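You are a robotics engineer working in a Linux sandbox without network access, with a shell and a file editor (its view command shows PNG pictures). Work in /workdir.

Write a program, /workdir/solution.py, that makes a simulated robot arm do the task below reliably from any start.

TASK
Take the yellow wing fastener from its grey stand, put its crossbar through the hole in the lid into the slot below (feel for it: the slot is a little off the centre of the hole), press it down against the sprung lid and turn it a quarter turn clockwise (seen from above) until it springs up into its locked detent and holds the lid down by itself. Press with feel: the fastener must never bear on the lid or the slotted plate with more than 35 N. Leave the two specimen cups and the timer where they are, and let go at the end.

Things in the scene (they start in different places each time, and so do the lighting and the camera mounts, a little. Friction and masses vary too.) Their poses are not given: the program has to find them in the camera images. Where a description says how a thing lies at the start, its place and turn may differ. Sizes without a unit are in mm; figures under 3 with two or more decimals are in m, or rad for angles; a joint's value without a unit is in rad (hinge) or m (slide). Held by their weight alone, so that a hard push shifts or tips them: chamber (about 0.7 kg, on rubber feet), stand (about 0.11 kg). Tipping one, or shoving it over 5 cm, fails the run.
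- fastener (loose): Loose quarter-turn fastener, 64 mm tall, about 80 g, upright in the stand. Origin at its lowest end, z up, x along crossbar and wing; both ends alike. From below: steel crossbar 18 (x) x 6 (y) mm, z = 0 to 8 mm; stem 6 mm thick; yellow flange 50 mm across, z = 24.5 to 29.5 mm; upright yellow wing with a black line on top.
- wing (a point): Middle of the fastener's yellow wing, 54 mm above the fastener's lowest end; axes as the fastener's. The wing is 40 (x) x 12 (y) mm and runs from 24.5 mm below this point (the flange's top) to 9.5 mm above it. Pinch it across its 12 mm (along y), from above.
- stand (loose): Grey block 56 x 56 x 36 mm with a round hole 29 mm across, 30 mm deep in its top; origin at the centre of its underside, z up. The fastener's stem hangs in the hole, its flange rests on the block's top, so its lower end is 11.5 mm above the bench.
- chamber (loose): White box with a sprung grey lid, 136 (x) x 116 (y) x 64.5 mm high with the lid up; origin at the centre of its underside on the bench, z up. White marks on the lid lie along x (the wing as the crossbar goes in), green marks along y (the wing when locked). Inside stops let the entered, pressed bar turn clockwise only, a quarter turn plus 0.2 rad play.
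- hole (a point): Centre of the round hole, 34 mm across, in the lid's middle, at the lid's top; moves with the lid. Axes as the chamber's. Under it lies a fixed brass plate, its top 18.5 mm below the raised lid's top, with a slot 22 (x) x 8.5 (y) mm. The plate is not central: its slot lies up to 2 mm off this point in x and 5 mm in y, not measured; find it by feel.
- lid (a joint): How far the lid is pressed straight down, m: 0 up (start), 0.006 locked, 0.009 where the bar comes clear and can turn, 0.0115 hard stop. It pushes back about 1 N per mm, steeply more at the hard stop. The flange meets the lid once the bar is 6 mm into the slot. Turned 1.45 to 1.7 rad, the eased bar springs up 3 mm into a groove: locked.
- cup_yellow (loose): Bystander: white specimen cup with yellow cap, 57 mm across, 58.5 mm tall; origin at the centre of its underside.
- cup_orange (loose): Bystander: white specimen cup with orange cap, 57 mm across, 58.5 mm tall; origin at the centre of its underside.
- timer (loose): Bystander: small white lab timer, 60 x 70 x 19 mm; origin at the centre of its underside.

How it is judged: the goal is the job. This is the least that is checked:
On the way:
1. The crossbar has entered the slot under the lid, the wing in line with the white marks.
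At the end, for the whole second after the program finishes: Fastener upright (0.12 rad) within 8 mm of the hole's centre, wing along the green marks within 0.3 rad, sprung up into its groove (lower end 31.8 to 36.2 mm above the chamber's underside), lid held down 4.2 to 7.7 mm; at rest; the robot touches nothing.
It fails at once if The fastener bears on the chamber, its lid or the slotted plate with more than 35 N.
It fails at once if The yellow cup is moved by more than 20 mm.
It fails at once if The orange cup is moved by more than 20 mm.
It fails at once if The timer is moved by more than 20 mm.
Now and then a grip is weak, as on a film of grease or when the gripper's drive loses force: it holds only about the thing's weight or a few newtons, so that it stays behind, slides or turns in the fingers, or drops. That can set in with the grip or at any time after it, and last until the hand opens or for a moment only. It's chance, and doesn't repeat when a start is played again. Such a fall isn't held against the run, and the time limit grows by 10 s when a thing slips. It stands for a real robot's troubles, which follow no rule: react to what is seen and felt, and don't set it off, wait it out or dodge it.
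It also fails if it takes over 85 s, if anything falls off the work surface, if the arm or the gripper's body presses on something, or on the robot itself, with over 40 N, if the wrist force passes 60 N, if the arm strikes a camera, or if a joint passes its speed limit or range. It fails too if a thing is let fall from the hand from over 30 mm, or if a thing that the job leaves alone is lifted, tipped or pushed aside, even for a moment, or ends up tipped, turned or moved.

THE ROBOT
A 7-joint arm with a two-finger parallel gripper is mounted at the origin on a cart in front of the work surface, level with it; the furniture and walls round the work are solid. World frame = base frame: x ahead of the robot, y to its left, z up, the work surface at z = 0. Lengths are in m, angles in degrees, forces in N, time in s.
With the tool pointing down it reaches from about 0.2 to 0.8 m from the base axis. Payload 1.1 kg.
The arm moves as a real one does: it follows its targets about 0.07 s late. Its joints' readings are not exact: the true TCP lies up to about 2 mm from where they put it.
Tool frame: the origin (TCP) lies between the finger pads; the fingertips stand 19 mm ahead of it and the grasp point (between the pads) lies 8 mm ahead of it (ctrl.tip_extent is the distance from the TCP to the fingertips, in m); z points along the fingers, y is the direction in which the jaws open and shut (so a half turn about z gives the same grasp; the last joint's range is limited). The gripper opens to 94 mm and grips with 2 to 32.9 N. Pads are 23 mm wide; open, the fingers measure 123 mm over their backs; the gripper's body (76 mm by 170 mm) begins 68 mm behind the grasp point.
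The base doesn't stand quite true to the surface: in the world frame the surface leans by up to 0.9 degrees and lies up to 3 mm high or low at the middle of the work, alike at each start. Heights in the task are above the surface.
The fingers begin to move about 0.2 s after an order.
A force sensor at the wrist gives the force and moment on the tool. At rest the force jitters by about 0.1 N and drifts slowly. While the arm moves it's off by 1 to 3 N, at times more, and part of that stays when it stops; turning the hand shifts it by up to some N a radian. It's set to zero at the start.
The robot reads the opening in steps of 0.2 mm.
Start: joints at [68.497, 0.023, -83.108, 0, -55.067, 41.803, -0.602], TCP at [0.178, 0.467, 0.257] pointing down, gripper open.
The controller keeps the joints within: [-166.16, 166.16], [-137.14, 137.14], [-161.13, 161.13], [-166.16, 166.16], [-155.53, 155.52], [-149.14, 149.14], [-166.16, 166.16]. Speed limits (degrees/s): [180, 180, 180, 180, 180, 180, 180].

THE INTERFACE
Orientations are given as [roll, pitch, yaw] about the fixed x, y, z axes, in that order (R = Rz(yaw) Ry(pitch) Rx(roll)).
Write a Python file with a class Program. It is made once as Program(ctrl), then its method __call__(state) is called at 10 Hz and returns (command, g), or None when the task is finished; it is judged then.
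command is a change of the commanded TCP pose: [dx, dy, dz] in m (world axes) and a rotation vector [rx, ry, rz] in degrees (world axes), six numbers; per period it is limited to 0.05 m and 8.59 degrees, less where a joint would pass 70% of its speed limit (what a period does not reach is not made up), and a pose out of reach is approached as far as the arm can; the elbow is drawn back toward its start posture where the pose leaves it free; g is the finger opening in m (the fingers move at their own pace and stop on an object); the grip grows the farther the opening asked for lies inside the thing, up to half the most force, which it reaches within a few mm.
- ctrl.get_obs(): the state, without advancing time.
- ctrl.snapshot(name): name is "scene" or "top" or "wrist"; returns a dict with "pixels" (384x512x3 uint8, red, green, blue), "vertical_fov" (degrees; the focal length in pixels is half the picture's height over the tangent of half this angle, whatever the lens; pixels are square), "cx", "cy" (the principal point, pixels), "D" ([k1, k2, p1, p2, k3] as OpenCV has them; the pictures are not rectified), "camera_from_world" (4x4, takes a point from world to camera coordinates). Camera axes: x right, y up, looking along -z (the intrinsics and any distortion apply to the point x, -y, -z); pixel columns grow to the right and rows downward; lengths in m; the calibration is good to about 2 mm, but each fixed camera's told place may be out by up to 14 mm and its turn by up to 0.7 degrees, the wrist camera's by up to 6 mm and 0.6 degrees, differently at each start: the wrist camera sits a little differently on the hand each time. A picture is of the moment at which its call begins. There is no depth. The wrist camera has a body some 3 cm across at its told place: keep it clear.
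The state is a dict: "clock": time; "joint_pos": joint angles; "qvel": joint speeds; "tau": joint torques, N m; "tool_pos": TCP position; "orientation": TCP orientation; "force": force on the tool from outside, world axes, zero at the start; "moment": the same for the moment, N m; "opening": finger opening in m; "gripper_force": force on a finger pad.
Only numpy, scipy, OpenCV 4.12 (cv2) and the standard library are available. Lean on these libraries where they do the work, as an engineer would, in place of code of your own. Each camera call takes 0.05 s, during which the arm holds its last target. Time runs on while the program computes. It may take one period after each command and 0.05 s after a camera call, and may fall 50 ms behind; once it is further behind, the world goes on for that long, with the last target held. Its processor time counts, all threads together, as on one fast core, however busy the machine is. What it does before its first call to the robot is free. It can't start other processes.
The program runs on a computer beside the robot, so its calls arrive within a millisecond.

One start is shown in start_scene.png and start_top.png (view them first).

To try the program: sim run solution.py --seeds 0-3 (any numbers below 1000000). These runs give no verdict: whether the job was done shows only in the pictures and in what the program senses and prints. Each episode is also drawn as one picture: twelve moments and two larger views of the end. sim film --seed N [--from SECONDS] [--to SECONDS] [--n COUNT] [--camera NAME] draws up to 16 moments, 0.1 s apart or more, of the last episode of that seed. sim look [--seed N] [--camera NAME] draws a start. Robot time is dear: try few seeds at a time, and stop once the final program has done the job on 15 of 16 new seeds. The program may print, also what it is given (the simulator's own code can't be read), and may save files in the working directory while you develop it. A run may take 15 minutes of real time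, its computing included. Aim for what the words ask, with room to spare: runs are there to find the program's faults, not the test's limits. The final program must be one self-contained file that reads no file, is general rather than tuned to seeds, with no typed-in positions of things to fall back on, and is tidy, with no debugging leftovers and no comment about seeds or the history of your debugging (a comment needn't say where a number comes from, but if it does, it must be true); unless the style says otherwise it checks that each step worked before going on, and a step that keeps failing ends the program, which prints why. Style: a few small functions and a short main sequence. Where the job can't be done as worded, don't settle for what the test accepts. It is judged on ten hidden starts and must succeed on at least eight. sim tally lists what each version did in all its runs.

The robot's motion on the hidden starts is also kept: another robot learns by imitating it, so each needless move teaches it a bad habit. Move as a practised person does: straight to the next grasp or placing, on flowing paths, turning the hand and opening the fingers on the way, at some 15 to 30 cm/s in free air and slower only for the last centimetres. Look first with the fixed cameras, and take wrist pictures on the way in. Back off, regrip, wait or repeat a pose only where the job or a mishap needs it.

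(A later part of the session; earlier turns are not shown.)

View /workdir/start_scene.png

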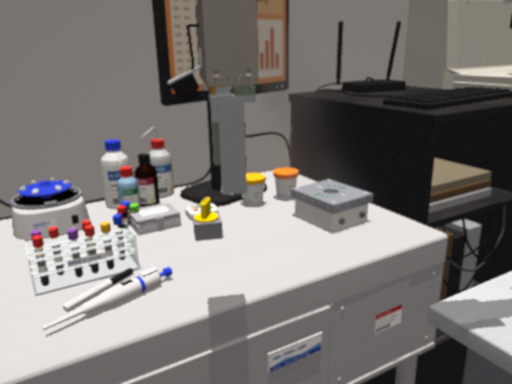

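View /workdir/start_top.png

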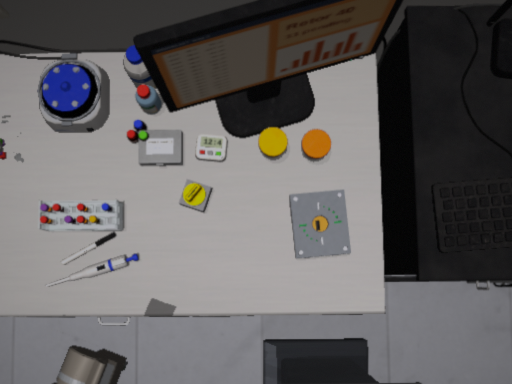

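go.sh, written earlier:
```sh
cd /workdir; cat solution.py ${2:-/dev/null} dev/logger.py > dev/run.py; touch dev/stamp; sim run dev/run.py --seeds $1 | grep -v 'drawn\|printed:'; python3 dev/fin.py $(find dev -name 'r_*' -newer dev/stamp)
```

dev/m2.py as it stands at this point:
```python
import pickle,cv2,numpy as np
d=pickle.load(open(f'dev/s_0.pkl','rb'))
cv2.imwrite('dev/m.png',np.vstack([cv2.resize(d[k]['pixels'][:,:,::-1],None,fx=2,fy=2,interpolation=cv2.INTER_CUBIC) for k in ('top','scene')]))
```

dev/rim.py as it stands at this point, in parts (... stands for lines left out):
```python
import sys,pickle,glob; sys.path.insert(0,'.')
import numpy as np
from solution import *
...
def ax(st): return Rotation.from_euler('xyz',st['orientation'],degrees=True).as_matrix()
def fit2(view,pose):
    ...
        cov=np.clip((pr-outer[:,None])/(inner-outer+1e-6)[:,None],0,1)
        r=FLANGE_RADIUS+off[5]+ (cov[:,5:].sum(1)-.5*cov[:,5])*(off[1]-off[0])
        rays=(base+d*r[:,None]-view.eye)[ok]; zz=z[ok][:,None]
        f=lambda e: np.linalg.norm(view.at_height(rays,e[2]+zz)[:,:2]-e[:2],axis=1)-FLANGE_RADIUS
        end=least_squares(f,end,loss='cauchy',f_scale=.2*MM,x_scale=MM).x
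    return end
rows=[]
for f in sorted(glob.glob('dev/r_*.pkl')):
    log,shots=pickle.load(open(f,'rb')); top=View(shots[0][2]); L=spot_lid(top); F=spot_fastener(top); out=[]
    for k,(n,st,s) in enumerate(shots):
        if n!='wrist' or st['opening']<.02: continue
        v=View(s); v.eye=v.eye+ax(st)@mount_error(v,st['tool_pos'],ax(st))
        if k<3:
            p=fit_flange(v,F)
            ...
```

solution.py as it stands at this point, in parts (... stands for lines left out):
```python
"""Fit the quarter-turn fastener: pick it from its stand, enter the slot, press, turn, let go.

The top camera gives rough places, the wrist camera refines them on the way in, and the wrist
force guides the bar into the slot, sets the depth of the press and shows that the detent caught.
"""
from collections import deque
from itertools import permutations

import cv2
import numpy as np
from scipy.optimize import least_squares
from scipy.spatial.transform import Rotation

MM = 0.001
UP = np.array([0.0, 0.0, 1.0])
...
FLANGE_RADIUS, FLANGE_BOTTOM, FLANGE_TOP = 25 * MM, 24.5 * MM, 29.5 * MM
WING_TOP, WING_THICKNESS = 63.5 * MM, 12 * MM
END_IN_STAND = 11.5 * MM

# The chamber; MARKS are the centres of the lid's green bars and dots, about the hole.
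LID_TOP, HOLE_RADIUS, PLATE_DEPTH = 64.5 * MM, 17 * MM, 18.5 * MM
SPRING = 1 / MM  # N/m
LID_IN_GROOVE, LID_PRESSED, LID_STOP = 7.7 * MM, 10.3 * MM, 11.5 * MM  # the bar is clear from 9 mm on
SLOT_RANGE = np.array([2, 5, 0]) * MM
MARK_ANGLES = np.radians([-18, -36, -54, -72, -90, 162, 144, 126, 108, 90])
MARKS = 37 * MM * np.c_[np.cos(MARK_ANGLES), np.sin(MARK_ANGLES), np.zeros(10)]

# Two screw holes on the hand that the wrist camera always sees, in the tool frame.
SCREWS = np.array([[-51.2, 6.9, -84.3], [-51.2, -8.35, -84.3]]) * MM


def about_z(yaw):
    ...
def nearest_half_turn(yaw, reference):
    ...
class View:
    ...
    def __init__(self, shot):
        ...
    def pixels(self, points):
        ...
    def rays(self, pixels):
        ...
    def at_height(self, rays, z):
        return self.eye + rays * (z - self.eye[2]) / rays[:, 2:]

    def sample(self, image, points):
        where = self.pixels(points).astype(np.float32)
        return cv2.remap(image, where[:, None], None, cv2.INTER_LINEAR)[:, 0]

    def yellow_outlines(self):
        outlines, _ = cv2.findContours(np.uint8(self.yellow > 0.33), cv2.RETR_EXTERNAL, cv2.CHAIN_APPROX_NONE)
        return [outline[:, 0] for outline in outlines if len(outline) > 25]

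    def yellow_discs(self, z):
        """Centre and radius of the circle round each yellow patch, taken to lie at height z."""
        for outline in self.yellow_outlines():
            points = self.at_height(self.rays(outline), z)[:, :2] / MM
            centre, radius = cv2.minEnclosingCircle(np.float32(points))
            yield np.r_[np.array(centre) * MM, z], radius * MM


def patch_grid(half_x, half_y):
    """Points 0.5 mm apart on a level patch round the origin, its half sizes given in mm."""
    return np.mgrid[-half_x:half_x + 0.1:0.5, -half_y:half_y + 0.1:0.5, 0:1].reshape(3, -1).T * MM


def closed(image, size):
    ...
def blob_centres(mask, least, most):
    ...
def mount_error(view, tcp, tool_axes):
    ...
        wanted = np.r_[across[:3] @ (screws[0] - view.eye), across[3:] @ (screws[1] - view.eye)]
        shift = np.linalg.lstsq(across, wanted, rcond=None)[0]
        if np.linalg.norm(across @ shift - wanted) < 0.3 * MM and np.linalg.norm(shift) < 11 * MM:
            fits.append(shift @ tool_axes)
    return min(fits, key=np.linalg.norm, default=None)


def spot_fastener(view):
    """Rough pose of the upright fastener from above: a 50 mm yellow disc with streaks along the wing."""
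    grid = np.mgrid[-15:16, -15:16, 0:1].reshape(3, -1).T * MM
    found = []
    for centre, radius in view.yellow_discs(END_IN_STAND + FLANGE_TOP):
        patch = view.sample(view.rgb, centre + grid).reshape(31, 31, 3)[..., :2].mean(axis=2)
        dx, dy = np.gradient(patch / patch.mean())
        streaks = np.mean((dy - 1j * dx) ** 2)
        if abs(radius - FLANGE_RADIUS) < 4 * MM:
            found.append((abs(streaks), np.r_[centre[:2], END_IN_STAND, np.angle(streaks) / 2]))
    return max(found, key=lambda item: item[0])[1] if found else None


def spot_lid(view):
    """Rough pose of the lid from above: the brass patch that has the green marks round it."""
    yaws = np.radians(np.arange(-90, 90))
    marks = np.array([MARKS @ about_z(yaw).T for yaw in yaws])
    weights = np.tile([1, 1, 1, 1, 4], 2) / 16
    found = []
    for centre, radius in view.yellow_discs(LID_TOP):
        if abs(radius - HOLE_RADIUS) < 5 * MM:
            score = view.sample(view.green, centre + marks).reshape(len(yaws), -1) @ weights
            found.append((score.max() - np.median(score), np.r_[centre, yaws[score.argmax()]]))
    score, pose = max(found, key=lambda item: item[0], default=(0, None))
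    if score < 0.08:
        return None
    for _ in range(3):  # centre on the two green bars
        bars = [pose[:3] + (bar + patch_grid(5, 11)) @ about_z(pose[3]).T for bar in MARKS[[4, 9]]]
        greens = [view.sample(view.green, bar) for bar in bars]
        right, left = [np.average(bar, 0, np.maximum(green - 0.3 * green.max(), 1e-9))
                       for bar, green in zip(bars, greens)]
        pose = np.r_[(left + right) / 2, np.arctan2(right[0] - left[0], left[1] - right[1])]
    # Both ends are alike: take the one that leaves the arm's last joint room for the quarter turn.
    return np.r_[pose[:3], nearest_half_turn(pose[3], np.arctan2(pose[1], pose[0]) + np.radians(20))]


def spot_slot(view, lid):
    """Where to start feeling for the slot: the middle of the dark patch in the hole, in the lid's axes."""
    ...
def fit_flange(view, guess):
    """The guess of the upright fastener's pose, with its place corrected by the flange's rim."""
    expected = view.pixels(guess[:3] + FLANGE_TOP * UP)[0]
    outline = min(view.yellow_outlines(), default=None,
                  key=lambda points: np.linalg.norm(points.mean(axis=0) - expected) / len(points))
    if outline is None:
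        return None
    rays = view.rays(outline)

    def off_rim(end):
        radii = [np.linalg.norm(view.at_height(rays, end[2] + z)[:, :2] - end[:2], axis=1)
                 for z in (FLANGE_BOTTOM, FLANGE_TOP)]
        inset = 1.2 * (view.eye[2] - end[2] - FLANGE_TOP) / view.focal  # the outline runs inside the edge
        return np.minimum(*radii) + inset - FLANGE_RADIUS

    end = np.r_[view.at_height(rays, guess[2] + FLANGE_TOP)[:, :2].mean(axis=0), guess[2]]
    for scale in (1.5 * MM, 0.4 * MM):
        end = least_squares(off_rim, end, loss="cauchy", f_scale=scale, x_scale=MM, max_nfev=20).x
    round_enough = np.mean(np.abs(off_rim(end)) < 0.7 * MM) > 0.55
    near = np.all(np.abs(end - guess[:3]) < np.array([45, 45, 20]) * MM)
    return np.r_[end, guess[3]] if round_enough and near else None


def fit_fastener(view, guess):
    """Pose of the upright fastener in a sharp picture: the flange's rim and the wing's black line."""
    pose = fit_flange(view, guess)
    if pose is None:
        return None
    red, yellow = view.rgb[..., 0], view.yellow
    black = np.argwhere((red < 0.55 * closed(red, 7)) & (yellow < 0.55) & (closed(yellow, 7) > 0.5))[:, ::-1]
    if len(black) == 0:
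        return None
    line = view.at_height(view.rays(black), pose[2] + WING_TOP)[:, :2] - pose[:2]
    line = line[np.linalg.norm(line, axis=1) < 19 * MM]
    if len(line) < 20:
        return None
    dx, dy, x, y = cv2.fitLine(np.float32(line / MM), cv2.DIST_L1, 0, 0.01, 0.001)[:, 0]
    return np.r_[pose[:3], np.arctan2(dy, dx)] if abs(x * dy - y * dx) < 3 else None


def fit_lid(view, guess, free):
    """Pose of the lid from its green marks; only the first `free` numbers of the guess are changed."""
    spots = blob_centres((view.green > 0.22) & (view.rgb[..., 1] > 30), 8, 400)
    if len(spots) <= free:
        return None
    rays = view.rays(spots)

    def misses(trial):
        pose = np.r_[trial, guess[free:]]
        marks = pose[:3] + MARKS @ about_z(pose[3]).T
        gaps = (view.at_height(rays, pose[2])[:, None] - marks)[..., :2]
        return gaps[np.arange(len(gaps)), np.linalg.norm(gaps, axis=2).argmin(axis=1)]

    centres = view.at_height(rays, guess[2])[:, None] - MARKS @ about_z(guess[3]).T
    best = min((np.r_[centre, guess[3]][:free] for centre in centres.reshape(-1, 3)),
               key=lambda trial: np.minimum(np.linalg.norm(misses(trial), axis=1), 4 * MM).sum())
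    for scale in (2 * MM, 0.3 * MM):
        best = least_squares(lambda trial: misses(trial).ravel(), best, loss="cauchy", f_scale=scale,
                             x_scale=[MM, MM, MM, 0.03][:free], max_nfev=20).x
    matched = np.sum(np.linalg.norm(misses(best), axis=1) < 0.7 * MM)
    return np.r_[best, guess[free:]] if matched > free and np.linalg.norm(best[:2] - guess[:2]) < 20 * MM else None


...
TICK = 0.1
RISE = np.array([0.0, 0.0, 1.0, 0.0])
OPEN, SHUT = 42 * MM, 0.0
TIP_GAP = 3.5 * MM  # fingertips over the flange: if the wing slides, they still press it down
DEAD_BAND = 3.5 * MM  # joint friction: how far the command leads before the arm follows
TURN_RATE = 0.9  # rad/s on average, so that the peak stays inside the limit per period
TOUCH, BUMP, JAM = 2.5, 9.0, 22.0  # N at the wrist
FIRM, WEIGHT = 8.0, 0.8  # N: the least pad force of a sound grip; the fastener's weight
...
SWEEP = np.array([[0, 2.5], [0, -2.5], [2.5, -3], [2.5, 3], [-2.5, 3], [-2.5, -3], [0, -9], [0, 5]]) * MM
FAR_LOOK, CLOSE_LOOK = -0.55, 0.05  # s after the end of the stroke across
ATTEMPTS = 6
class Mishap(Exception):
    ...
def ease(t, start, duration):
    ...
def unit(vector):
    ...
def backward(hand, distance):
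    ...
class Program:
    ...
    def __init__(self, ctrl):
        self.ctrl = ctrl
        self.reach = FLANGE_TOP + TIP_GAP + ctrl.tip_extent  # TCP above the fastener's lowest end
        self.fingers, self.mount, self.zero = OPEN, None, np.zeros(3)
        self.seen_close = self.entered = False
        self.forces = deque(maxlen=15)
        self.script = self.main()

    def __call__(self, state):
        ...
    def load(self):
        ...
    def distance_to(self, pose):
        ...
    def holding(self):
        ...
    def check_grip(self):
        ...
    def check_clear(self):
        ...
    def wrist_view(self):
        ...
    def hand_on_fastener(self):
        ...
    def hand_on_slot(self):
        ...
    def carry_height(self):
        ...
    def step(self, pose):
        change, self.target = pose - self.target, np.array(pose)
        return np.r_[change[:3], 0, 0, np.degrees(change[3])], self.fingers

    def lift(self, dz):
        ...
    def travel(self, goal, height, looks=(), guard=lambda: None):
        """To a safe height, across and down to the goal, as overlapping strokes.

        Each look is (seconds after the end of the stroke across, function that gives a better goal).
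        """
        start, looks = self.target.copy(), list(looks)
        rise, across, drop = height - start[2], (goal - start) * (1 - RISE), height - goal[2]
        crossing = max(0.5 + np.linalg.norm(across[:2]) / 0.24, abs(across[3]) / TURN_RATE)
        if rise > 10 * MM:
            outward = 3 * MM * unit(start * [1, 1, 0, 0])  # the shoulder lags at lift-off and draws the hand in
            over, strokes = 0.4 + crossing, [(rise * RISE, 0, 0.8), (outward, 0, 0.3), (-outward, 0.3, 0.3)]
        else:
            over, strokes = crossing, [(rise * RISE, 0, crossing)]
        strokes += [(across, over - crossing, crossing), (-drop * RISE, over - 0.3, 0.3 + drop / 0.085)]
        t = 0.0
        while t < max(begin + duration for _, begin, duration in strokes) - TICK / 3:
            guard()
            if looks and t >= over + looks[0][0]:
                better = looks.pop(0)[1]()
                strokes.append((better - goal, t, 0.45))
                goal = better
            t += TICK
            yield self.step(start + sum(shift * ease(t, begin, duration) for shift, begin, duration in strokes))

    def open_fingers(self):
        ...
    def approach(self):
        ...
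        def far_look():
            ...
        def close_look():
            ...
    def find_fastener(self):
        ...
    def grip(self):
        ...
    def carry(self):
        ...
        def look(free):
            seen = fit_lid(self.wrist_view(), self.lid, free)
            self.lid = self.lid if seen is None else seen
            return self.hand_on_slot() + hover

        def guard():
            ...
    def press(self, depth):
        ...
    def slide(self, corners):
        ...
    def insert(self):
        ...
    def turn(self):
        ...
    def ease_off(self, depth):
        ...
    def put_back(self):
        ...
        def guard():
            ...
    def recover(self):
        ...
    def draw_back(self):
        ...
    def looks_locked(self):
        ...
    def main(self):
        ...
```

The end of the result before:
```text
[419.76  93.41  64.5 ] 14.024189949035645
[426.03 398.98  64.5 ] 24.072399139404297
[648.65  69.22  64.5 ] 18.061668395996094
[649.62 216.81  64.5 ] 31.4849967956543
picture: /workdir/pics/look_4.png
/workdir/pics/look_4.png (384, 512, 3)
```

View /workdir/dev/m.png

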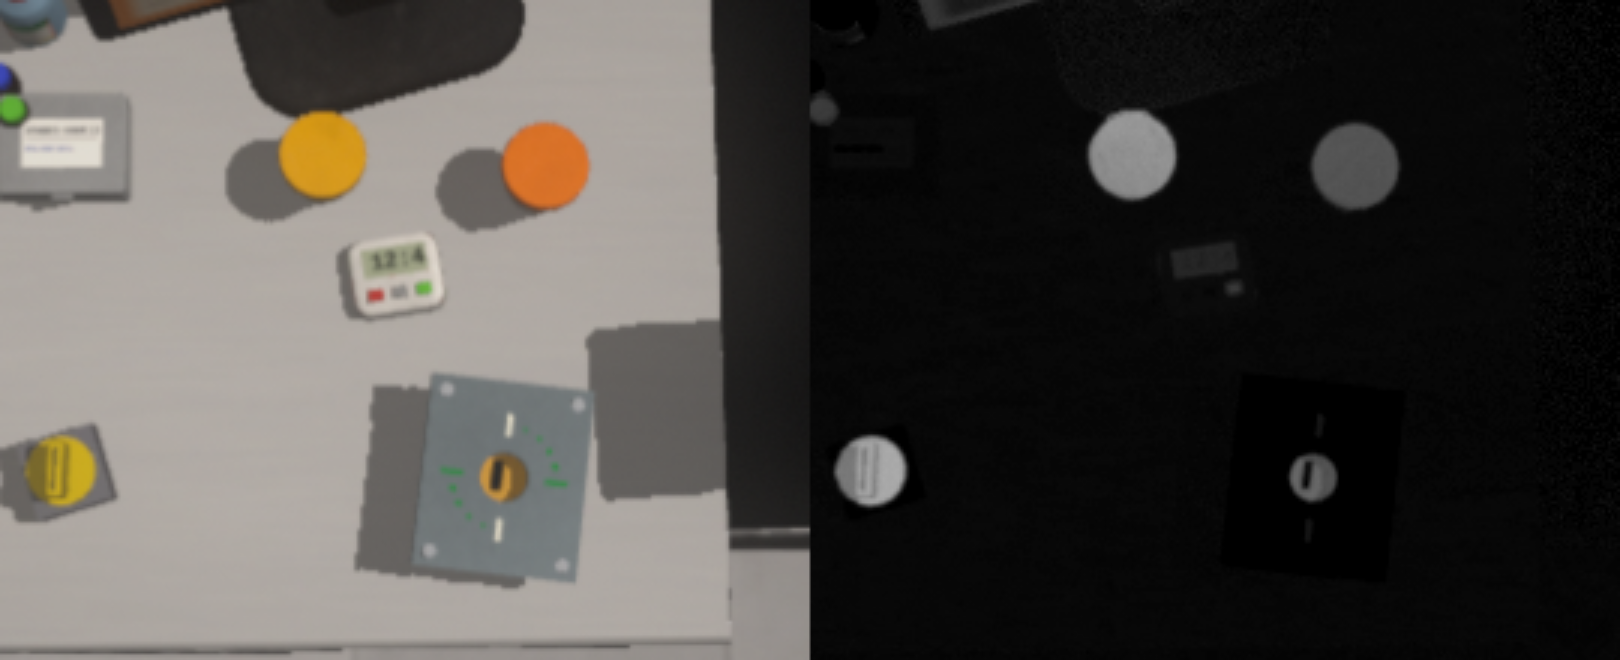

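```bash
cd /workdir; python3 - <<'E'
s=open('solution.py').read()
a=s.index("    def yellow_discs"); b=s.index("def patch_grid")
s=s[:a].rstrip()+"\n\n\n"+s[b:]
a=s.index("def spot_fastener"); b=s.index("    for _ in range(3):  # centre on the two green bars")
s=s[:a]+'''def spot_fastener(view):
    """Rough pose of the upright fastener from above: a 50 mm yellow disc with streaks along the wing."""
    height, grid, found = END_IN_STAND + FLANGE_TOP, patch_grid(15, 15), []
    for outline in view.yellow_outlines():
        rim = view.at_height(view.rays(outline), height)[:, :2]
        centre, radius = cv2.minEnclosingCircle(np.float32(rim / MM))
        centre = np.r_[np.array(centre) * MM, height]
        if abs(radius * MM - FLANGE_RADIUS) < 4 * MM and np.median(view.sample(view.yellow, centre + grid)) > 0.45:
            patch = view.sample(view.rgb, centre + grid)[:, :2].mean(axis=1).reshape(61, 61)
            dx, dy = np.gradient(patch / patch.mean())
            streaks = np.mean((dy - 1j * dx) ** 2)
            found.append((abs(streaks), np.r_[centre[:2], END_IN_STAND, np.angle(streaks) / 2]))
    return max(found, key=lambda item: item[0])[1] if found else None


def spot_lid(view):
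    """Rough pose of the lid from above: two green bars in line, with the arcs of green dots between them."""
    def through(right, left):
        return np.r_[(left + right) / 2, np.arctan2(right[0] - left[0], left[1] - right[1])]

    def likeness(pose):
        def green(points):
            return np.maximum(view.sample(view.green, pose[:3] + points @ about_z(pose[3]).T), 0)
        return green(np.vstack([0.87 * BARS, 1.13 * BARS])).min() * np.median(green(MARKS))

    spots = blob_centres(view.green > 0.15, 6, 80)
    spots = view.at_height(view.rays(spots), LID_TOP) if len(spots) else []
    poses = [through(*pair) for pair in combinations(spots, 2)
             if abs(np.linalg.norm(pair[0] - pair[1]) - 2 * MARK_RADIUS) < 6 * MM]
    pose = max(poses, key=likeness, default=None)
    if pose is None or likeness(pose) < 0.005:
        return None
'''+s[b:]
s=s.replace('''for bar in MARKS[[4, 9]]]''','''for bar in BARS]''').replace('''        right, left = [np.average(bar, 0, np.maximum(green - 0.3 * green.max(), 1e-9))
                       for bar, green in zip(bars, greens)]
        pose = np.r_[(left + right) / 2, np.arctan2(right[0] - left[0], left[1] - right[1])]
''','''        pose = through(*(np.average(bar, 0, np.maximum(green - 0.3 * green.max(), 1e-9))
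                         for bar, green in zip(bars, greens)))
''')
s=s.replace("MARK_ANGLES = np","MARK_RADIUS, MARK_ANGLES = 37 * MM, np").replace("MARKS = 37 * MM * np.c_[np.cos(MARK_ANGLES), np.sin(MARK_ANGLES), np.zeros(10)]","MARKS = MARK_RADIUS * np.c_[np.cos(MARK_ANGLES), np.sin(MARK_ANGLES), np.zeros(10)]\nBARS = MARKS[[4, 9]]")
s=s.replace("import permutations","import combinations, permutations")
s=s.replace('''    return np.r_[best, guess[free:]] if matched > free and np.linalg.norm(best[:2] - guess[:2]) < 20 * MM else None
''','''    near = np.all(np.abs(best - guess[:free]) < [20 * MM, 20 * MM, 8 * MM, 0.06][:free])
    return np.r_[best, guess[free:]] if matched > free and near else None
''')
s=s.replace('''            self.lid = self.lid if seen is None else seen
            return self.hand_on_slot() + hover
''','''            if seen is not None:
                self.lid, self.lid_confirmed = seen, True
            elif free == 2 and not self.lid_confirmed:
                raise Mishap("the wrist camera does not show the lid's marks")
            return self.hand_on_slot() + hover
''').replace("self.seen_close = self.entered = False","self.seen_close = self.lid_confirmed = self.entered = False")
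open('solution.py','w').write(s)
E
mkdir -p dev/tops; for s in $(seq 300 369); do p=$(sim look --seed $s --camera top | sed 's/picture: //'); mv $p dev/tops/$s.png; done
cat > dev/topall.py <<'E'
import sys,pickle,glob,time; sys.path.insert(0,'.')
import numpy as np
src=open('solution.py').read().replace("    if pose is None or likeness","    SC[:]=sorted([likeness(p) for p in poses])[::-1]\n    if pose is None or likeness").replace("    return max(found, key=lambda item: item[0])[1]","    FC[:]=[f[0] for f in found]\n    return max(found, key=lambda item: item[0])[1]")
SC=[];FC=[]; exec(src)
np.set_printoptions(precision=1,suppress=True,linewidth=200)
base=pickle.load(open('dev/s_0.pkl','rb'))['top']
shots=[(f[-7:-4],dict(base,pixels=cv2.imread(f)[:,:,::-1])) for f in sorted(glob.glob('dev/tops/*'))]+[(f[4:-4],pickle.load(open(f,'rb'))[1][0][2]) for f in glob.glob('dev/r_*')]
ims=[];rows=[]
for n,s in shots:
    t=time.process_time(); v=View(s); F=spot_fastener(v); L=spot_lid(v)
    if F is None or L is None: print(n,'FAIL',F,L,SC); continue
    sl=spot_slot(v,L); rows.append((n,SC[0],SC[1] if len(SC)>1 else 0,len(FC),np.median(v.sample(v.yellow,F[:3]+.03*UP+patch_grid(15,15))),*F[:2]*1e3,np.degrees(F[3]),*L[:2]*1e3,np.degrees(L[3]),*sl[:2]*1e3,time.process_time()-t))
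    g=np.mgrid[-48:48,-48:48,0:1].reshape(3,-1).T*MM
    ims.append(np.hstack([np.uint8(v.sample(v.rgb,p[:3]+h*UP+g@about_z(p[3]).T).reshape(96,96,3)[:,a:96-a,::-1]) for p,h,a in ((F,.03,16),(L,0,0))]))
R=np.array([r[1:] for r in rows]); np.set_printoptions(precision=3); print(len(R),'\nmin',R.min(0),'\nmax',R.max(0))
ims+=[ims[0]*0]*(-len(ims)%10); cv2.imwrite('dev/m.png',np.vstack([np.hstack(ims[i:i+10]) for i in range(0,len(ims),10)]))
E
python3 dev/topall.py
```

View /workdir/dev/m.png

```text
300 FAIL None [ 0.6  0.1  0.1 -0.2] [np.float32(0.06547039), np.float32(0.0)]
329 FAIL None [0.4 0.1 0.1 0.4] [np.float32(0.06611896)]
358 FAIL None [0.5 0.2 0.1 0.1] [np.float32(0.08477587), np.float32(0.006606395), np.float32(0.0028744962), np.float32(0.0017799465), np.float32(0.0010788974), np.float32(0.00011228885)]
96 
min [  0.039   0.      1.      0.515 353.589 266.393 -74.47  398.878 -11.277 -19.844  -2.      2.818   0.023] 
max [  0.144   0.014   1.      0.931 597.602 457.337  47.918 620.513 214.174  21.225   2.      5.      0.042]
```

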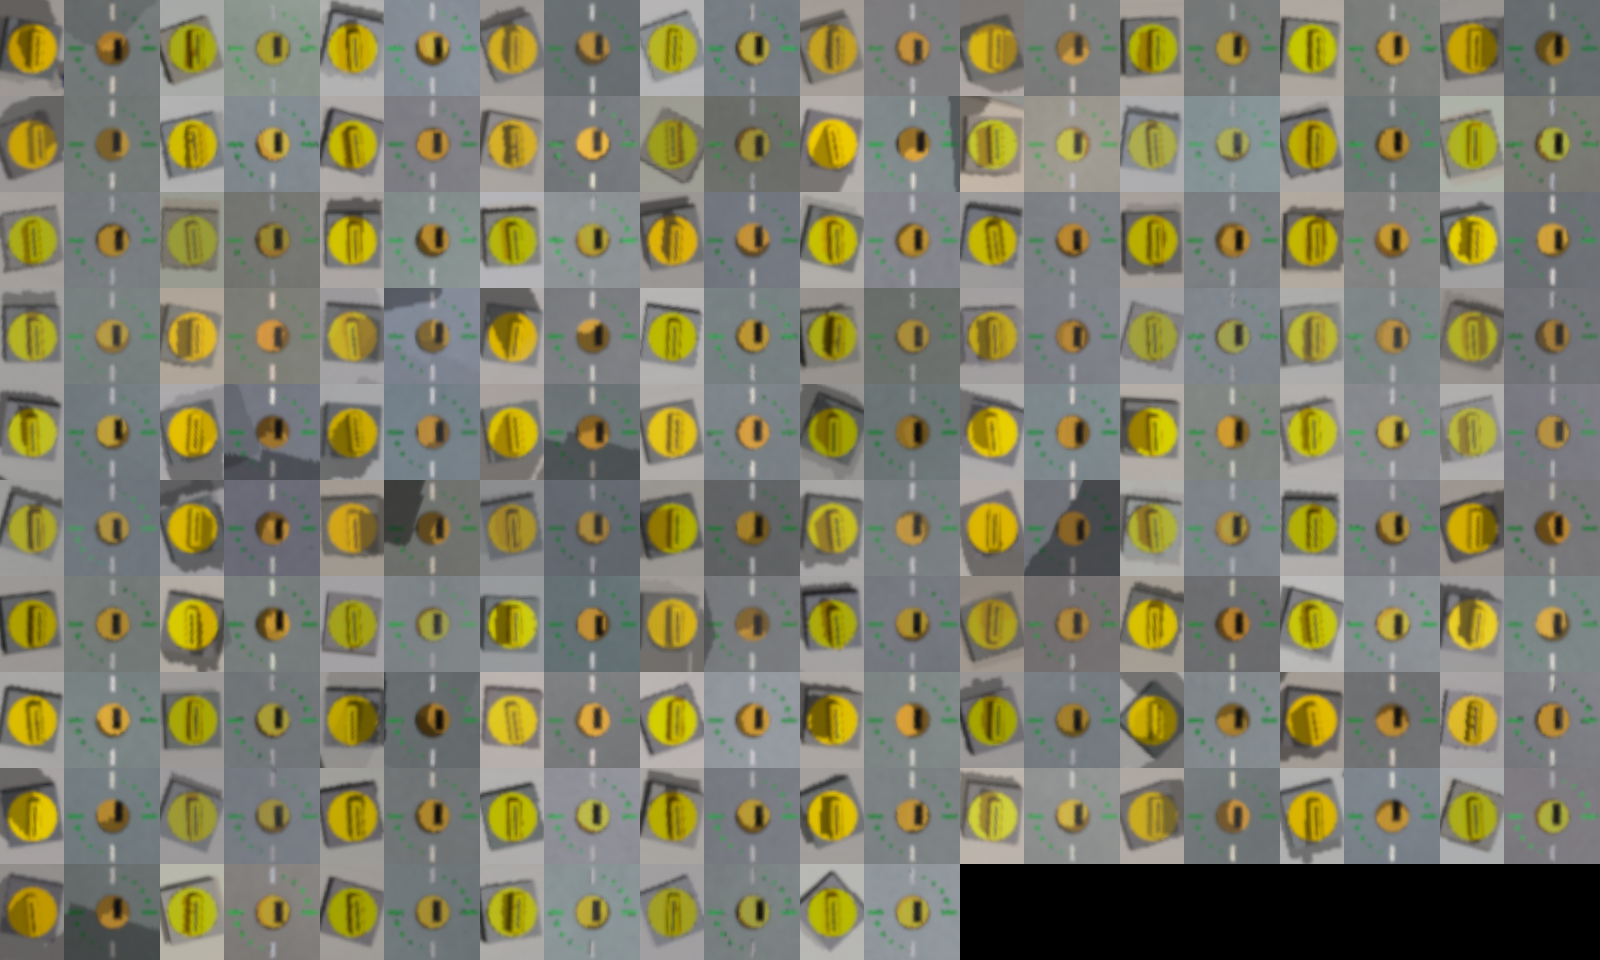

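```bash
cd /workdir; cat >> dev/topall.py <<'E'
for k,name,sg in ((4,'Fx',-1),(5,'Fy',-1),(6,'Fyaw',1),(7,'Lx',-1),(8,'Ly',1),(3,'yellow',1)):
    print(name,[(rows[i][0],R[i,4:10].round().tolist()) for i in np.argsort(sg*R[:,k])[:3]])
ims=[]
for n in ('300','329','358'):
    v=View(dict(shots)[n]); ims.append(np.uint8(v.rgb[90:320,120:400,::-1]))
    for o in v.yellow_outlines():
        c,r=cv2.minEnclosingCircle(np.float32(v.at_height(v.rays(o),.041)[:,:2]/MM)); print(n,np.round(c),round(r,1),np.median(v.sample(v.yellow,np.r_[np.array(c)*MM,.041]+patch_grid(15,15))))
cv2.imwrite('dev/m.png',cv2.resize(np.hstack(ims),None,fx=2,fy=2))
E
python3 dev/topall.py
```

View /workdir/dev/m.png

```text
300 FAIL None [ 0.6  0.1  0.1 -0.2] [np.float32(0.06547039), np.float32(0.0)]
329 FAIL None [0.4 0.1 0.1 0.4] [np.float32(0.06611896)]
358 FAIL None [0.5 0.2 0.1 0.1] [np.float32(0.08477587), np.float32(0.006606395), np.float32(0.0028744962), np.float32(0.0017799465), np.float32(0.0010788974), np.float32(0.00011228885)]
96 
min [  0.039   0.      1.      0.515 353.589 266.393 -74.47  398.878 -11.277 -19.844  -2.      2.818   0.021] 
max [  0.144   0.014   1.      0.931 597.602 457.337  47.918 620.513 214.174  21.225   2.      5.      0.037]
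Fx [('342', [598.0, 305.0, 22.0, 593.0, 74.0, -14.0]), ('361', [593.0, 319.0, -12.0, 584.0, 67.0, -12.0]), ('r_19871', [583.0, 324.0, -3.0, 621.0, 103.0, -11.0])]
Fy [('357', [514.0, 457.0, 16.0, 516.0, 193.0, 21.0]), ('r_3505', [509.0, 443.0, -19.0, 479.0, 212.0, -0.0]), ('327', [461.0, 441.0, 28.0, 435.0, 134.0, -15.0])]
Fyaw [('315', [401.0, 323.0, -74.0, 453.0, 62.0, 8.0]), ('344', [523.0, 273.0, -67.0, 540.0, 21.0, -6.0]), ('r_86880', [565.0, 279.0, -67.0, 618.0, -4.0, -2.0])]
Lx [('r_19871', [583.0, 324.0, -3.0, 621.0, 103.0, -11.0]), ('r_86880', [565.0, 279.0, -67.0, 618.0, -4.0, -2.0]), ('342', [598.0, 305.0, 22.0, 593.0, 74.0, -14.0])]
Ly [('r_2222', [556.0, 285.0, -8.0, 551.0, -11.0, -18.0]), ('r_86880', [565.0, 279.0, -67.0, 618.0, -4.0, -2.0]), ('351', [471.0, 286.0, 3.0, 499.0, -4.0, 1.0])]
yellow [('318', [478.0, 421.0, 15.0, 464.0, 177.0, -17.0]), ('333', [499.0, 369.0, -9.0, 500.0, 124.0, 12.0]), ('355', [569.0, 285.0, 2.0, 578.0, 70.0, -1.0])]
300 [582. 339.] 24.2 0.42595142
300 [595.  59.] 15.2 0.34823793
300 [641. 198.] 31.0 0.563782
300 [792. -24.] 29.4 0.371981
329 [427.  89.] 15.1 0.32900393
329 [487. 422.] 24.4 0.4282447
329 [660. 168.] 31.9 0.5518734
358 [466. 424.] 23.1 0.31819418
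358 [505. 153.] 14.8 0.3310688
358 [674.  84.] 30.0 0.36371794
358 [688. 205.] 32.8 0.6103426
```

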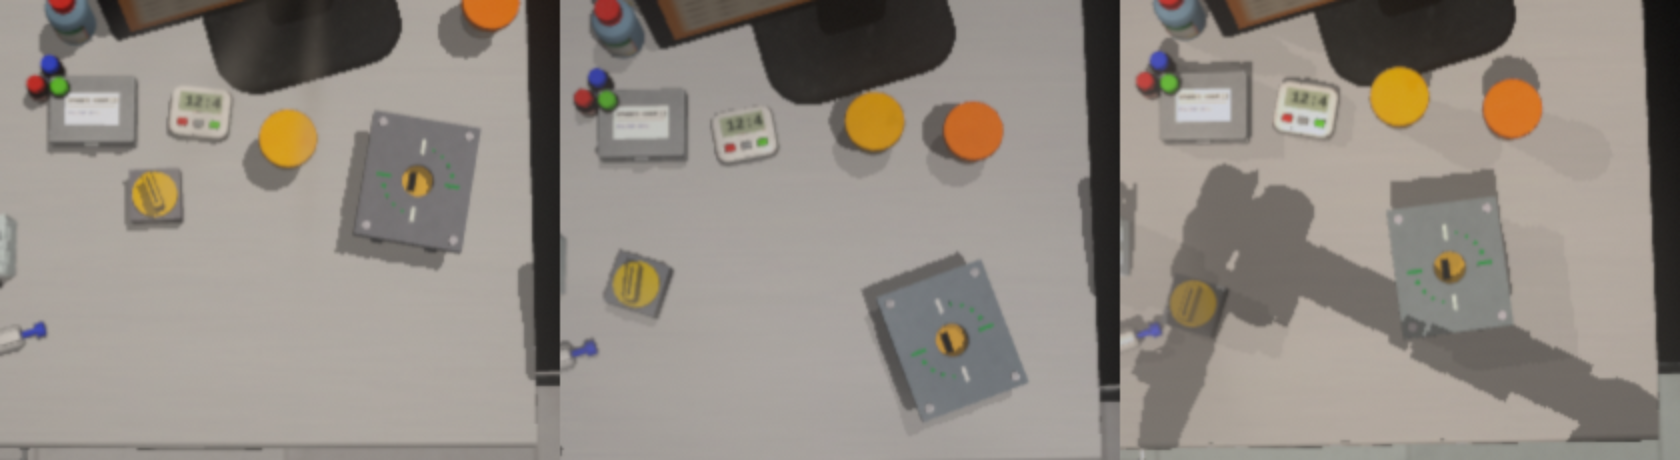

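```bash
cd /workdir; python3 - <<'E'
s=open('solution.py').read()
s=s.replace('''    def yellow_outlines(self):
        outlines, _ = cv2.findContours(np.uint8(self.yellow > 0.33), cv2.RETR_EXTERNAL, cv2.CHAIN_APPROX_NONE)
''','''    def yellow_outlines(self, level):
        outlines, _ = cv2.findContours(np.uint8(self.yellow > level), cv2.RETR_EXTERNAL, cv2.CHAIN_APPROX_NONE)
''')
a=s.index("def spot_fastener"); b=s.index("def spot_lid")
s=s[:a]+'''def spot_fastener(view):
    """Rough pose of the upright fastener from above: a 50 mm yellow disc with dark streaks along the wing."""
    height, found = END_IN_STAND + FLANGE_TOP, []
    angles = np.linspace(0, 2 * np.pi, 24, endpoint=False)
    ring = np.c_[np.cos(angles), np.sin(angles), np.zeros(24)]
    for outline in view.yellow_outlines(0.22) + view.yellow_outlines(0.4):  # glare can pale the yellow
        rim = view.at_height(view.rays(outline), height)[:, :2]
        centre, radius = cv2.minEnclosingCircle(np.float32(rim / MM))
        centre = np.r_[np.array(centre) * MM, height]
        inside, outside = (view.sample(view.yellow, centre + r * MM * ring) for r in (20, 28))
        if abs(radius * MM - FLANGE_RADIUS) < 4 * MM and np.percentile(inside, 15) > 1.5 * np.median(outside):
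            patch = view.sample(view.rgb, centre + patch_grid(15, 15))[:, :2].mean(axis=1).reshape(61, 61)
            dx, dy = np.gradient(patch / closed(patch, 13))
            streaks = np.mean((dy - 1j * dx) ** 2)
            found.append((abs(streaks) * np.median(inside), np.r_[centre[:2], END_IN_STAND, np.angle(streaks) / 2]))
    return max(found, key=lambda item: item[0])[1] if found else None


'''+s[b:]
s=s.replace('''    expected = view.pixels(guess[:3] + FLANGE_TOP * UP)[0]
    outline = min(view.yellow_outlines(), default=None,
''','''    flange = guess[:3] + FLANGE_TOP * UP
    grey, yellow = np.percentile(view.sample(view.yellow, flange + 5 * patch_grid(10, 10)), [40, 95])
    expected = view.pixels(flange)[0]
    outline = min(view.yellow_outlines(0.65 * grey + 0.35 * yellow), default=None,
''')
s=s.replace('''    red, yellow = view.rgb[..., 0], view.yellow
    black = np.argwhere((red < 0.55 * closed(red, 7)) & (yellow < 0.55) & (closed(yellow, 7) > 0.5))[:, ::-1]
''','''    chroma = view.rgb[..., :2].min(axis=2) - view.rgb[..., 2]
    around = closed(chroma, 7)
    black = np.argwhere((chroma < 0.3 * around) & (around > 20))[:, ::-1]
''')
s=s.replace('''        change, self.target = pose - self.target, np.array(pose)
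''','''        change = np.clip(pose - self.target, -MOST_PER_TICK, MOST_PER_TICK)
        self.target = self.target + change
''').replace("RISE = np","MOST_PER_TICK = np.array([0.035, 0.035, 0.02, np.radians(8.5)])\nRISE = np",1)
s=s.replace("strokes.append((better - goal, t, 0.45))","strokes.append((better - goal, t, max(0.45, abs(better[3] - goal[3]) / TURN_RATE)))")
open('solution.py','w').write(s)
E
python3 dev/topall.py | head -4; cat > dev/wall.py <<'E'
import sys,pickle,glob,time; sys.path.insert(0,'.')
import numpy as np
from solution import *
np.set_printoptions(precision=1,suppress=True,linewidth=200)
def ax(st): return Rotation.from_euler('xyz',st['orientation'],degrees=True).as_matrix()
for f in sorted(glob.glob('dev/r_*.pkl')):
    log,shots=pickle.load(open(f,'rb')); top=View(shots[0][2]); L=spot_lid(top); F=spot_fastener(top); o=''
    def V(k):
        n,st,s=shots[k]; v=View(s); v.eye=v.eye+ax(st)@mount_error(v,st['tool_pos'],ax(st)); return v
    t=time.process_time(); a=fit_flange(V(1),F); b=fit_fastener(V(2),F if a is None else a); t=time.process_time()-t
    pl=lambda e:e[2]*1e3-(63.0-.0087*(e[0]*1e3-548)-.0065*(e[1]*1e3-58)-53)
    if b is not None: L[:2]+=b[:2]-F[:2]
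    l=fit_lid(V(-1),L-[0,0,.006,0],4); p=fit_fastener(V(-1),L-[0,0,.0305,0])
    print(f[6:-4].ljust(6),'far',a is not None,'close',None if b is None else np.r_[pl(b),np.degrees(nearest_half_turn(b[3],0)),np.degrees(nearest_half_turn(F[3]-b[3],0))],'end',None if p is None or l is None else np.r_[(p[2]-l[2])*1e3+24.5,np.degrees(nearest_half_turn(p[3]-l[3]-np.pi/2,0))],round(t,2))
E
python3 dev/wall.py
```

```text
99 
min [  0.039   0.      1.      0.318 353.71  266.291 -74.107 398.878 -11.277 -19.844  -2.      2.818   0.036] 
max [  0.144   0.014   2.      0.931 597.675 457.375  48.499 620.513 214.174  21.225   2.      5.      0.054]
Fx [('342', [598.0, 305.0, 26.0, 593.0, 74.0, -14.0]), ('361', [593.0, 319.0, -13.0, 584.0, 67.0, -12.0]), ('r_19871', [584.0, 324.0, -3.0, 621.0, 103.0, -11.0])]
1037   far True close [ 1.9 18.3 -3.2] end [1.4 0.2] 0.12
12069  far True close [ 2.9  5.  -1.4] end [1.2 1.1] 0.1
12212  far True close [ 2.1 -2.1 -0.6] end [ 1.3 -0.4] 0.11
14382  far True close [ 2.5 -1.3  0.8] end [ 1.6 -0.7] 0.11
15486  far True close [ 2.5 -4.7  0.6] end [ 2.9 -2. ] 0.11
15770  far True close [ 1.2 24.3  1.7] end [ 1.3 -0.8] 0.1
19871  far True close [ 1.8 -1.4 -1.2] end [ 1.8 -0.7] 0.11
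2222   far True close [  2.1 -10.2   1.1] end None 0.1
24456  far True close [ 5.3 -3.4  0.4] end [ 2.  -0.5] 0.11
26697  far True close [ 2.3 12.  -1.8] end [ 1.8 -0.7] 0.09
31035  far True close [ 2.1 -9.6  6.6] end [ 2.4 -0.7] 0.12
31323  far True close [ 2.4 37.6 -7.3] end [ 1.7 -1. ] 0.11
3505   far True close [  2.  -19.6  -0.7] end [ 1.8 -0.1] 0.11
39426  far True close [ 2.8 -8.2  0.8] end [2.2 3. ] 0.08
50438  far True close [  3.9 -13.6   3.9] end [ 2.  -0.1] 0.11
54916  far True close [ 2.5 44.2 -3.4] end [ 0.8 -0.5] 0.11
59458  far True close [ 4.1 32.9 -7.6] end [ 2.2 -1. ] 0.1
63029  far True close [ 2.3 -1.  -0.2] end [1.9 0. ] 0.1
67678  far True close [ 2.8 -1.4 -0.5] end None 0.12
72265  far True close [  2.7 -33.5   1.3] end [0.5 0.8] 0.27
76619  far True close [  1.4 -15.5   0.7] end [ 1.4 -0.5] 0.08
76679  far True close [ 2.8 29.9 -3.9] end [1.5 0.4] 0.08
80698  far True close [ 2.4 51.3 -2.8] end [ 1.3 -0.6] 0.1
86880  far True close [  1.8 -66.6  -0.6] end [ 1.1 -0.5] 0.08
88012  far True close [ 2.7 33.3 -8.7] end [ 2.2 -0.7] 0.09
90890  far True close [ 2.1 13.4 -2.7] end [1.8 0.5] 0.09
92626  far True close [ 4.9 14.9 -2.4] end [ 1.4 -0.8] 0.08
96905  far True close [ 3.7  5.2 -1.4] end [ 1.3 -0.6] 0.08
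98326  far True close [ 1.  12.3 -2.4] end [1. 0.] 0.08
Traceback (most recent call last):
  File "/workdir/dev/topall.py", line 22, in <module>
    for o in v.yellow_outlines():
             ~~~~~~~~~~~~~~~~~^^
TypeError: View.yellow_outlines() missing 1 required positional argument: 'level'
```

```bash
cd /workdir; sed -i 's/inset = 1.2 \*/inset = 0.85 */' solution.py; awk 'length>120' solution.py; sed -n '1,235p' solution.py; sed -n '/def looks_locked/,$p' solution.py; bash dev/go.sh 206,300,315,342,358
```

```text
"""Fit the quarter-turn fastener: pick it from its stand, enter the slot, press, turn, let go.

The top camera gives rough places, the wrist camera refines them on the way in, and the wrist
force guides the bar into the slot, sets the depth of the press and shows that the detent caught.
"""
from collections import deque
from itertools import combinations, permutations

import cv2
import numpy as np
from scipy.optimize import least_squares
from scipy.spatial.transform import Rotation

MM = 0.001
UP = np.array([0.0, 0.0, 1.0])

# The fastener, heights above its lowest end.
FLANGE_RADIUS, FLANGE_BOTTOM, FLANGE_TOP = 25 * MM, 24.5 * MM, 29.5 * MM
WING_TOP, WING_THICKNESS = 63.5 * MM, 12 * MM
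END_IN_STAND = 11.5 * MM

# The chamber; MARKS are the centres of the lid's green bars and dots, about the hole.
LID_TOP, HOLE_RADIUS, PLATE_DEPTH = 64.5 * MM, 17 * MM, 18.5 * MM
SPRING = 1 / MM  # N/m
LID_IN_GROOVE, LID_PRESSED, LID_STOP = 7.7 * MM, 10.3 * MM, 11.5 * MM  # the bar is clear from 9 mm on
SLOT_RANGE = np.array([2, 5, 0]) * MM
MARK_RADIUS, MARK_ANGLES = 37 * MM, np.radians([-18, -36, -54, -72, -90, 162, 144, 126, 108, 90])
MARKS = MARK_RADIUS * np.c_[np.cos(MARK_ANGLES), np.sin(MARK_ANGLES), np.zeros(10)]
BARS = MARKS[[4, 9]]

# Two screw holes on the hand that the wrist camera always sees, in the tool frame.
SCREWS = np.array([[-51.2, 6.9, -84.3], [-51.2, -8.35, -84.3]]) * MM


def about_z(yaw):
    return Rotation.from_rotvec(yaw * UP).as_matrix()


def nearest_half_turn(yaw, reference):
    """The angle that equals yaw up to half turns and lies nearest the reference."""
    return reference + (yaw - reference + np.pi / 2) % np.pi - np.pi / 2


# ---------------------------------------------------------------- seeing
# A pose is the array [x, y, z, yaw]: of the fastener's lowest end, or of the lid's hole.

class View:
    """A picture with its camera model."""

    def __init__(self, shot):
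        self.rgb = shot["pixels"].astype(np.float32)
        self.focal = len(self.rgb) / 2 / np.tan(np.radians(shot["vertical_fov"]) / 2)
        self.K = np.array([[self.focal, 0, shot["cx"]], [0, self.focal, shot["cy"]], [0, 0, 1]])
        self.D = np.asarray(shot["D"], float)
        world_from_camera = np.linalg.inv(shot["camera_from_world"])
        self.axes, self.eye = world_from_camera[:3, :3] * [1, -1, -1], world_from_camera[:3, 3]
        red, green, blue = cv2.split(self.rgb)
        self.yellow = (np.minimum(red, green) - blue) / (np.maximum(red, green) + 8)
        self.green = (green - np.maximum(red, blue)) / (green + 8)

    def pixels(self, points):
        local = (np.reshape(points, (-1, 3)) - self.eye) @ self.axes
        return cv2.projectPoints(local, np.zeros(3), np.zeros(3), self.K, self.D)[0][:, 0]

    def rays(self, pixels):
        flat = cv2.undistortPoints(np.reshape(pixels, (-1, 1, 2)).astype(float), self.K, self.D)
        return np.c_[flat[:, 0], np.ones(len(flat))] @ self.axes.T

    def at_height(self, rays, z):
        return self.eye + rays * (z - self.eye[2]) / rays[:, 2:]

    def sample(self, image, points):
        where = self.pixels(points).astype(np.float32)
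        return cv2.remap(image, where[:, None], None, cv2.INTER_LINEAR)[:, 0]

    def yellow_outlines(self, level):
        outlines, _ = cv2.findContours(np.uint8(self.yellow > level), cv2.RETR_EXTERNAL, cv2.CHAIN_APPROX_NONE)
        return [outline[:, 0] for outline in outlines if len(outline) > 25]


def patch_grid(half_x, half_y):
    """Points 0.5 mm apart on a level patch round the origin, its half sizes given in mm."""
    return np.mgrid[-half_x:half_x + 0.1:0.5, -half_y:half_y + 0.1:0.5, 0:1].reshape(3, -1).T * MM


def closed(image, size):
    """The image with dark details narrower than size pixels filled in."""
    return cv2.morphologyEx(image, cv2.MORPH_CLOSE, np.ones((size, size)))


def blob_centres(mask, least, most):
    _, _, stats, centres = cv2.connectedComponentsWithStats(np.uint8(mask))
    area = stats[:, cv2.CC_STAT_AREA]
    return centres[(area >= least) & (area <= most)]


def mount_error(view, tcp, tool_axes):
    """How far the wrist camera sits from its told place (tool frame), by the hand's screw holes."""
    grey = view.rgb.mean(axis=2)
    spots = blob_centres(grey < 0.55 * closed(grey, 23), 80, 260)
    screws = tcp + SCREWS @ tool_axes.T
    spots = spots[np.linalg.norm(spots - view.pixels(screws).mean(axis=0), axis=1) < 130]
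    fits = []
    for pair in permutations(spots, 2):
        across = np.vstack([np.cross(np.eye(3), ray) for ray in view.rays(pair)])
        wanted = np.r_[across[:3] @ (screws[0] - view.eye), across[3:] @ (screws[1] - view.eye)]
        shift = np.linalg.lstsq(across, wanted, rcond=None)[0]
        if np.linalg.norm(across @ shift - wanted) < 0.3 * MM and np.linalg.norm(shift) < 11 * MM:
            fits.append(shift @ tool_axes)
    return min(fits, key=np.linalg.norm, default=None)


def spot_fastener(view):
    """Rough pose of the upright fastener from above: a 50 mm yellow disc with dark streaks along the wing."""
    height, found = END_IN_STAND + FLANGE_TOP, []
    angles = np.linspace(0, 2 * np.pi, 24, endpoint=False)
    ring = np.c_[np.cos(angles), np.sin(angles), np.zeros(24)]
    for outline in view.yellow_outlines(0.22) + view.yellow_outlines(0.4):  # glare can pale the yellow
        rim = view.at_height(view.rays(outline), height)[:, :2]
        centre, radius = cv2.minEnclosingCircle(np.float32(rim / MM))
        centre = np.r_[np.array(centre) * MM, height]
        inside, outside = (view.sample(view.yellow, centre + r * MM * ring) for r in (20, 28))
        if abs(radius * MM - FLANGE_RADIUS) < 4 * MM and np.percentile(inside, 15) > 1.5 * np.median(outside):
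            patch = view.sample(view.rgb, centre + patch_grid(15, 15))[:, :2].mean(axis=1).reshape(61, 61)
            dx, dy = np.gradient(patch / closed(patch, 13))
            streaks = np.mean((dy - 1j * dx) ** 2)
            found.append((abs(streaks) * np.median(inside), np.r_[centre[:2], END_IN_STAND, np.angle(streaks) / 2]))
    return max(found, key=lambda item: item[0])[1] if found else None


def spot_lid(view):
    """Rough pose of the lid from above: two green bars in line, with the arcs of green dots between them."""
    def through(right, left):
        return np.r_[(left + right) / 2, np.arctan2(right[0] - left[0], left[1] - right[1])]

    def likeness(pose):
        def green(points):
            return np.maximum(view.sample(view.green, pose[:3] + points @ about_z(pose[3]).T), 0)
        return green(np.vstack([0.87 * BARS, 1.13 * BARS])).min() * np.median(green(MARKS))

    spots = blob_centres(view.green > 0.15, 6, 80)
    spots = view.at_height(view.rays(spots), LID_TOP) if len(spots) else []
    poses = [through(*pair) for pair in combinations(spots, 2)
             if abs(np.linalg.norm(pair[0] - pair[1]) - 2 * MARK_RADIUS) < 6 * MM]
    pose = max(poses, key=likeness, default=None)
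    if pose is None or likeness(pose) < 0.005:
        return None
    for _ in range(3):  # centre on the two green bars
        bars = [pose[:3] + (bar + patch_grid(5, 11)) @ about_z(pose[3]).T for bar in BARS]
        greens = [view.sample(view.green, bar) for bar in bars]
        pose = through(*(np.average(bar, 0, np.maximum(green - 0.3 * green.max(), 1e-9))
                         for bar, green in zip(bars, greens)))
    # Both ends are alike: take the one that leaves the arm's last joint room for the quarter turn.
    return np.r_[pose[:3], nearest_half_turn(pose[3], np.arctan2(pose[1], pose[0]) + np.radians(20))]


def spot_slot(view, lid):
    """Where to start feeling for the slot: the middle of the dark patch in the hole, in the lid's axes."""
    offsets = patch_grid(20, 20)
    plate = lid[:3] - (PLATE_DEPTH + 2 * MM) * UP + offsets @ about_z(lid[3]).T
    through = np.linalg.norm(view.at_height(plate - view.eye, lid[2]) - lid[:3], axis=1) < HOLE_RADIUS - 0.5 * MM
    red = view.sample(view.rgb, plate[through])[:, 0]
    darkness = np.maximum(0.65 * red.min() + 0.35 * np.percentile(red, 70) - red, 1e-9)
    return np.clip(np.average(offsets[through], 0, darkness), -SLOT_RANGE, SLOT_RANGE)


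def fit_flange(view, guess):
    """The guess of the upright fastener's pose, with its place corrected by the flange's rim."""
    flange = guess[:3] + FLANGE_TOP * UP
    grey, yellow = np.percentile(view.sample(view.yellow, flange + 5 * patch_grid(10, 10)), [40, 95])
    expected = view.pixels(flange)[0]
    outline = min(view.yellow_outlines(0.65 * grey + 0.35 * yellow), default=None,
                  key=lambda points: np.linalg.norm(points.mean(axis=0) - expected) / len(points))
    if outline is None:
        return None
    rays = view.rays(outline)

    def off_rim(end):
        radii = [np.linalg.norm(view.at_height(rays, end[2] + z)[:, :2] - end[:2], axis=1)
                 for z in (FLANGE_BOTTOM, FLANGE_TOP)]
        inset = 0.85 * (view.eye[2] - end[2] - FLANGE_TOP) / view.focal  # the outline runs inside the edge
        return np.minimum(*radii) + inset - FLANGE_RADIUS

    end = np.r_[view.at_height(rays, guess[2] + FLANGE_TOP)[:, :2].mean(axis=0), guess[2]]
    for scale in (1.5 * MM, 0.4 * MM):
        end = least_squares(off_rim, end, loss="cauchy", f_scale=scale, x_scale=MM, max_nfev=20).x
    round_enough = np.mean(np.abs(off_rim(end)) < 0.7 * MM) > 0.55
    near = np.all(np.abs(end - guess[:3]) < np.array([45, 45, 20]) * MM)
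    return np.r_[end, guess[3]] if round_enough and near else None


def fit_fastener(view, guess):
    """Pose of the upright fastener in a sharp picture: the flange's rim and the wing's black line."""
    pose = fit_flange(view, guess)
    if pose is None:
        return None
    chroma = view.rgb[..., :2].min(axis=2) - view.rgb[..., 2]
    around = closed(chroma, 7)
    black = np.argwhere((chroma < 0.3 * around) & (around > 20))[:, ::-1]
    if len(black) == 0:
        return None
    line = view.at_height(view.rays(black), pose[2] + WING_TOP)[:, :2] - pose[:2]
    line = line[np.linalg.norm(line, axis=1) < 19 * MM]
    if len(line) < 20:
        return None
    dx, dy, x, y = cv2.fitLine(np.float32(line / MM), cv2.DIST_L1, 0, 0.01, 0.001)[:, 0]
    return np.r_[pose[:3], np.arctan2(dy, dx)] if abs(x * dy - y * dx) < 3 else None


def fit_lid(view, guess, free):
    """Pose of the lid from its green marks; only the first `free` numbers of the guess are changed."""
    spots = blob_centres((view.green > 0.22) & (view.rgb[..., 1] > 30), 8, 400)
    if len(spots) <= free:
        return None
    rays = view.rays(spots)

    def misses(trial):
        pose = np.r_[trial, guess[free:]]
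        marks = pose[:3] + MARKS @ about_z(pose[3]).T
        gaps = (view.at_height(rays, pose[2])[:, None] - marks)[..., :2]
        return gaps[np.arange(len(gaps)), np.linalg.norm(gaps, axis=2).argmin(axis=1)]

    centres = view.at_height(rays, guess[2])[:, None] - MARKS @ about_z(guess[3]).T
    best = min((np.r_[centre, guess[3]][:free] for centre in centres.reshape(-1, 3)),
               key=lambda trial: np.minimum(np.linalg.norm(misses(trial), axis=1), 4 * MM).sum())
    for scale in (2 * MM, 0.3 * MM):
        best = least_squares(lambda trial: misses(trial).ravel(), best, loss="cauchy", f_scale=scale,
                             x_scale=[MM, MM, MM, 0.03][:free], max_nfev=20).x
    matched = np.sum(np.linalg.norm(misses(best), axis=1) < 0.7 * MM)
    near = np.all(np.abs(best - guess[:free]) < [20 * MM, 20 * MM, 8 * MM, 0.06][:free])
    return np.r_[best, guess[free:]] if matched > free and near else None


# ---------------------------------------------------------------- moving

    def looks_locked(self):
        """Whether the fastener, as last seen, is deep in the slot with its wing along the green marks."""
        depth = self.lid[2] - PLATE_DEPTH - self.fastener[2]
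        self.entered = self.distance_to(self.lid) < 50 * MM and depth > 3 * MM
        askew = nearest_half_turn(self.fastener[3] - self.lid[3] - np.pi / 2, 0)
        return self.entered and 9 * MM < depth < 16 * MM and abs(askew) < 0.13

    def main(self):
        self.target = np.r_[self.tcp, np.radians(self.state["orientation"][2])]
        top = View(self.ctrl.snapshot("top"))
        self.fastener, self.lid = spot_fastener(top), spot_lid(top)
        if self.fastener is None or self.lid is None:
            print("Stopped: the top camera does not show the fastener and the lid.")
            return
        self.from_top, self.slot = self.fastener, spot_slot(top, self.lid)

        for _ in range(ATTEMPTS):
            try:
                yield from self.approach()
                yield from self.grip()
                depth = LID_STOP if self.entered else LID_PRESSED  # a second try presses right down
                if self.entered:
                    yield from self.press(depth)
                else:
                    yield from self.carry()
                    yield from self.insert()
                yield from self.turn()
                sprung = yield from self.ease_off(depth)
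            except Mishap as mishap:
                print(f"At {self.state['clock']:.1f} s: {mishap}.")
                sprung = False
                if (yield from self.recover()):
                    continue
            yield from self.draw_back()
            if not self.find_fastener():
                print("Stopped: the fastener is not upright where it was left.")
                return
            if self.looks_locked() and sprung:
                print("Locked.")
                return
        print(f"Stopped: not locked after {ATTEMPTS} attempts.")
seed 206: ran (13.65 s)
  peaks (forces smoothed over 0.04 s; joint_speed as a share of its limit): {'wrist_N': 9.18, 'joint_speed': 0.41}
    Locked.
    /workdir/dev/r_67678.pkl
seed 300: ran (15.05 s)
  peaks (forces smoothed over 0.04 s; joint_speed as a share of its limit): {'wrist_N': 10.05, 'joint_speed': 0.41}
    Locked.
    /workdir/dev/r_86920.pkl
seed 315: ran (15.15 s)
  peaks (forces smoothed over 0.04 s; joint_speed as a share of its limit): {'wrist_N': 9.33, 'joint_speed': 0.63}
    Locked.
    /workdir/dev/r_229.pkl
seed 342: ran (14.25 s)
  peaks (forces smoothed over 0.04 s; joint_speed as a share of its limit): {'wrist_N': 10.24, 'joint_speed': 0.41}
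    Locked.
    /workdir/dev/r_87624.pkl
seed 358: ran (16.25 s)
  peaks (forces smoothed over 0.04 s; joint_speed as a share of its limit): {'wrist_N': 10.15, 'joint_speed': 0.41}
    At 3.1 s: the grip is weak.
    Locked.
    /workdir/dev/r_72025.pkl
5 run
dev/r_87624.pkl slot [0.32 4.19] lid moved [ 0.71  0.58 -5.   -0.21] fastener vs slot [-0.68  1.21 34.05 89.35]
dev/r_229.pkl slot [1.61 4.03] lid moved [-0.1   0.34 -5.8  -0.81] fastener vs slot [ -1.57   0.12  32.51 -90.47]
dev/r_72025.pkl slot [-2.    3.55] lid moved [-1.13 -0.39 -6.39 -0.27] fastener vs slot [ -1.57   0.32  33.13 -90.56]
dev/r_86920.pkl slot [1.38 4.16] lid moved [-2.62  1.43 -6.75  0.04] fastener vs slot [-5.24  0.33 32.38 89.76]
dev/r_67678.pkl slot [1.62 3.27] lid moved [-1.59  0.5  -6.56 -0.04] fastener vs slot [-0.88  1.19 33.17 90.77]
```

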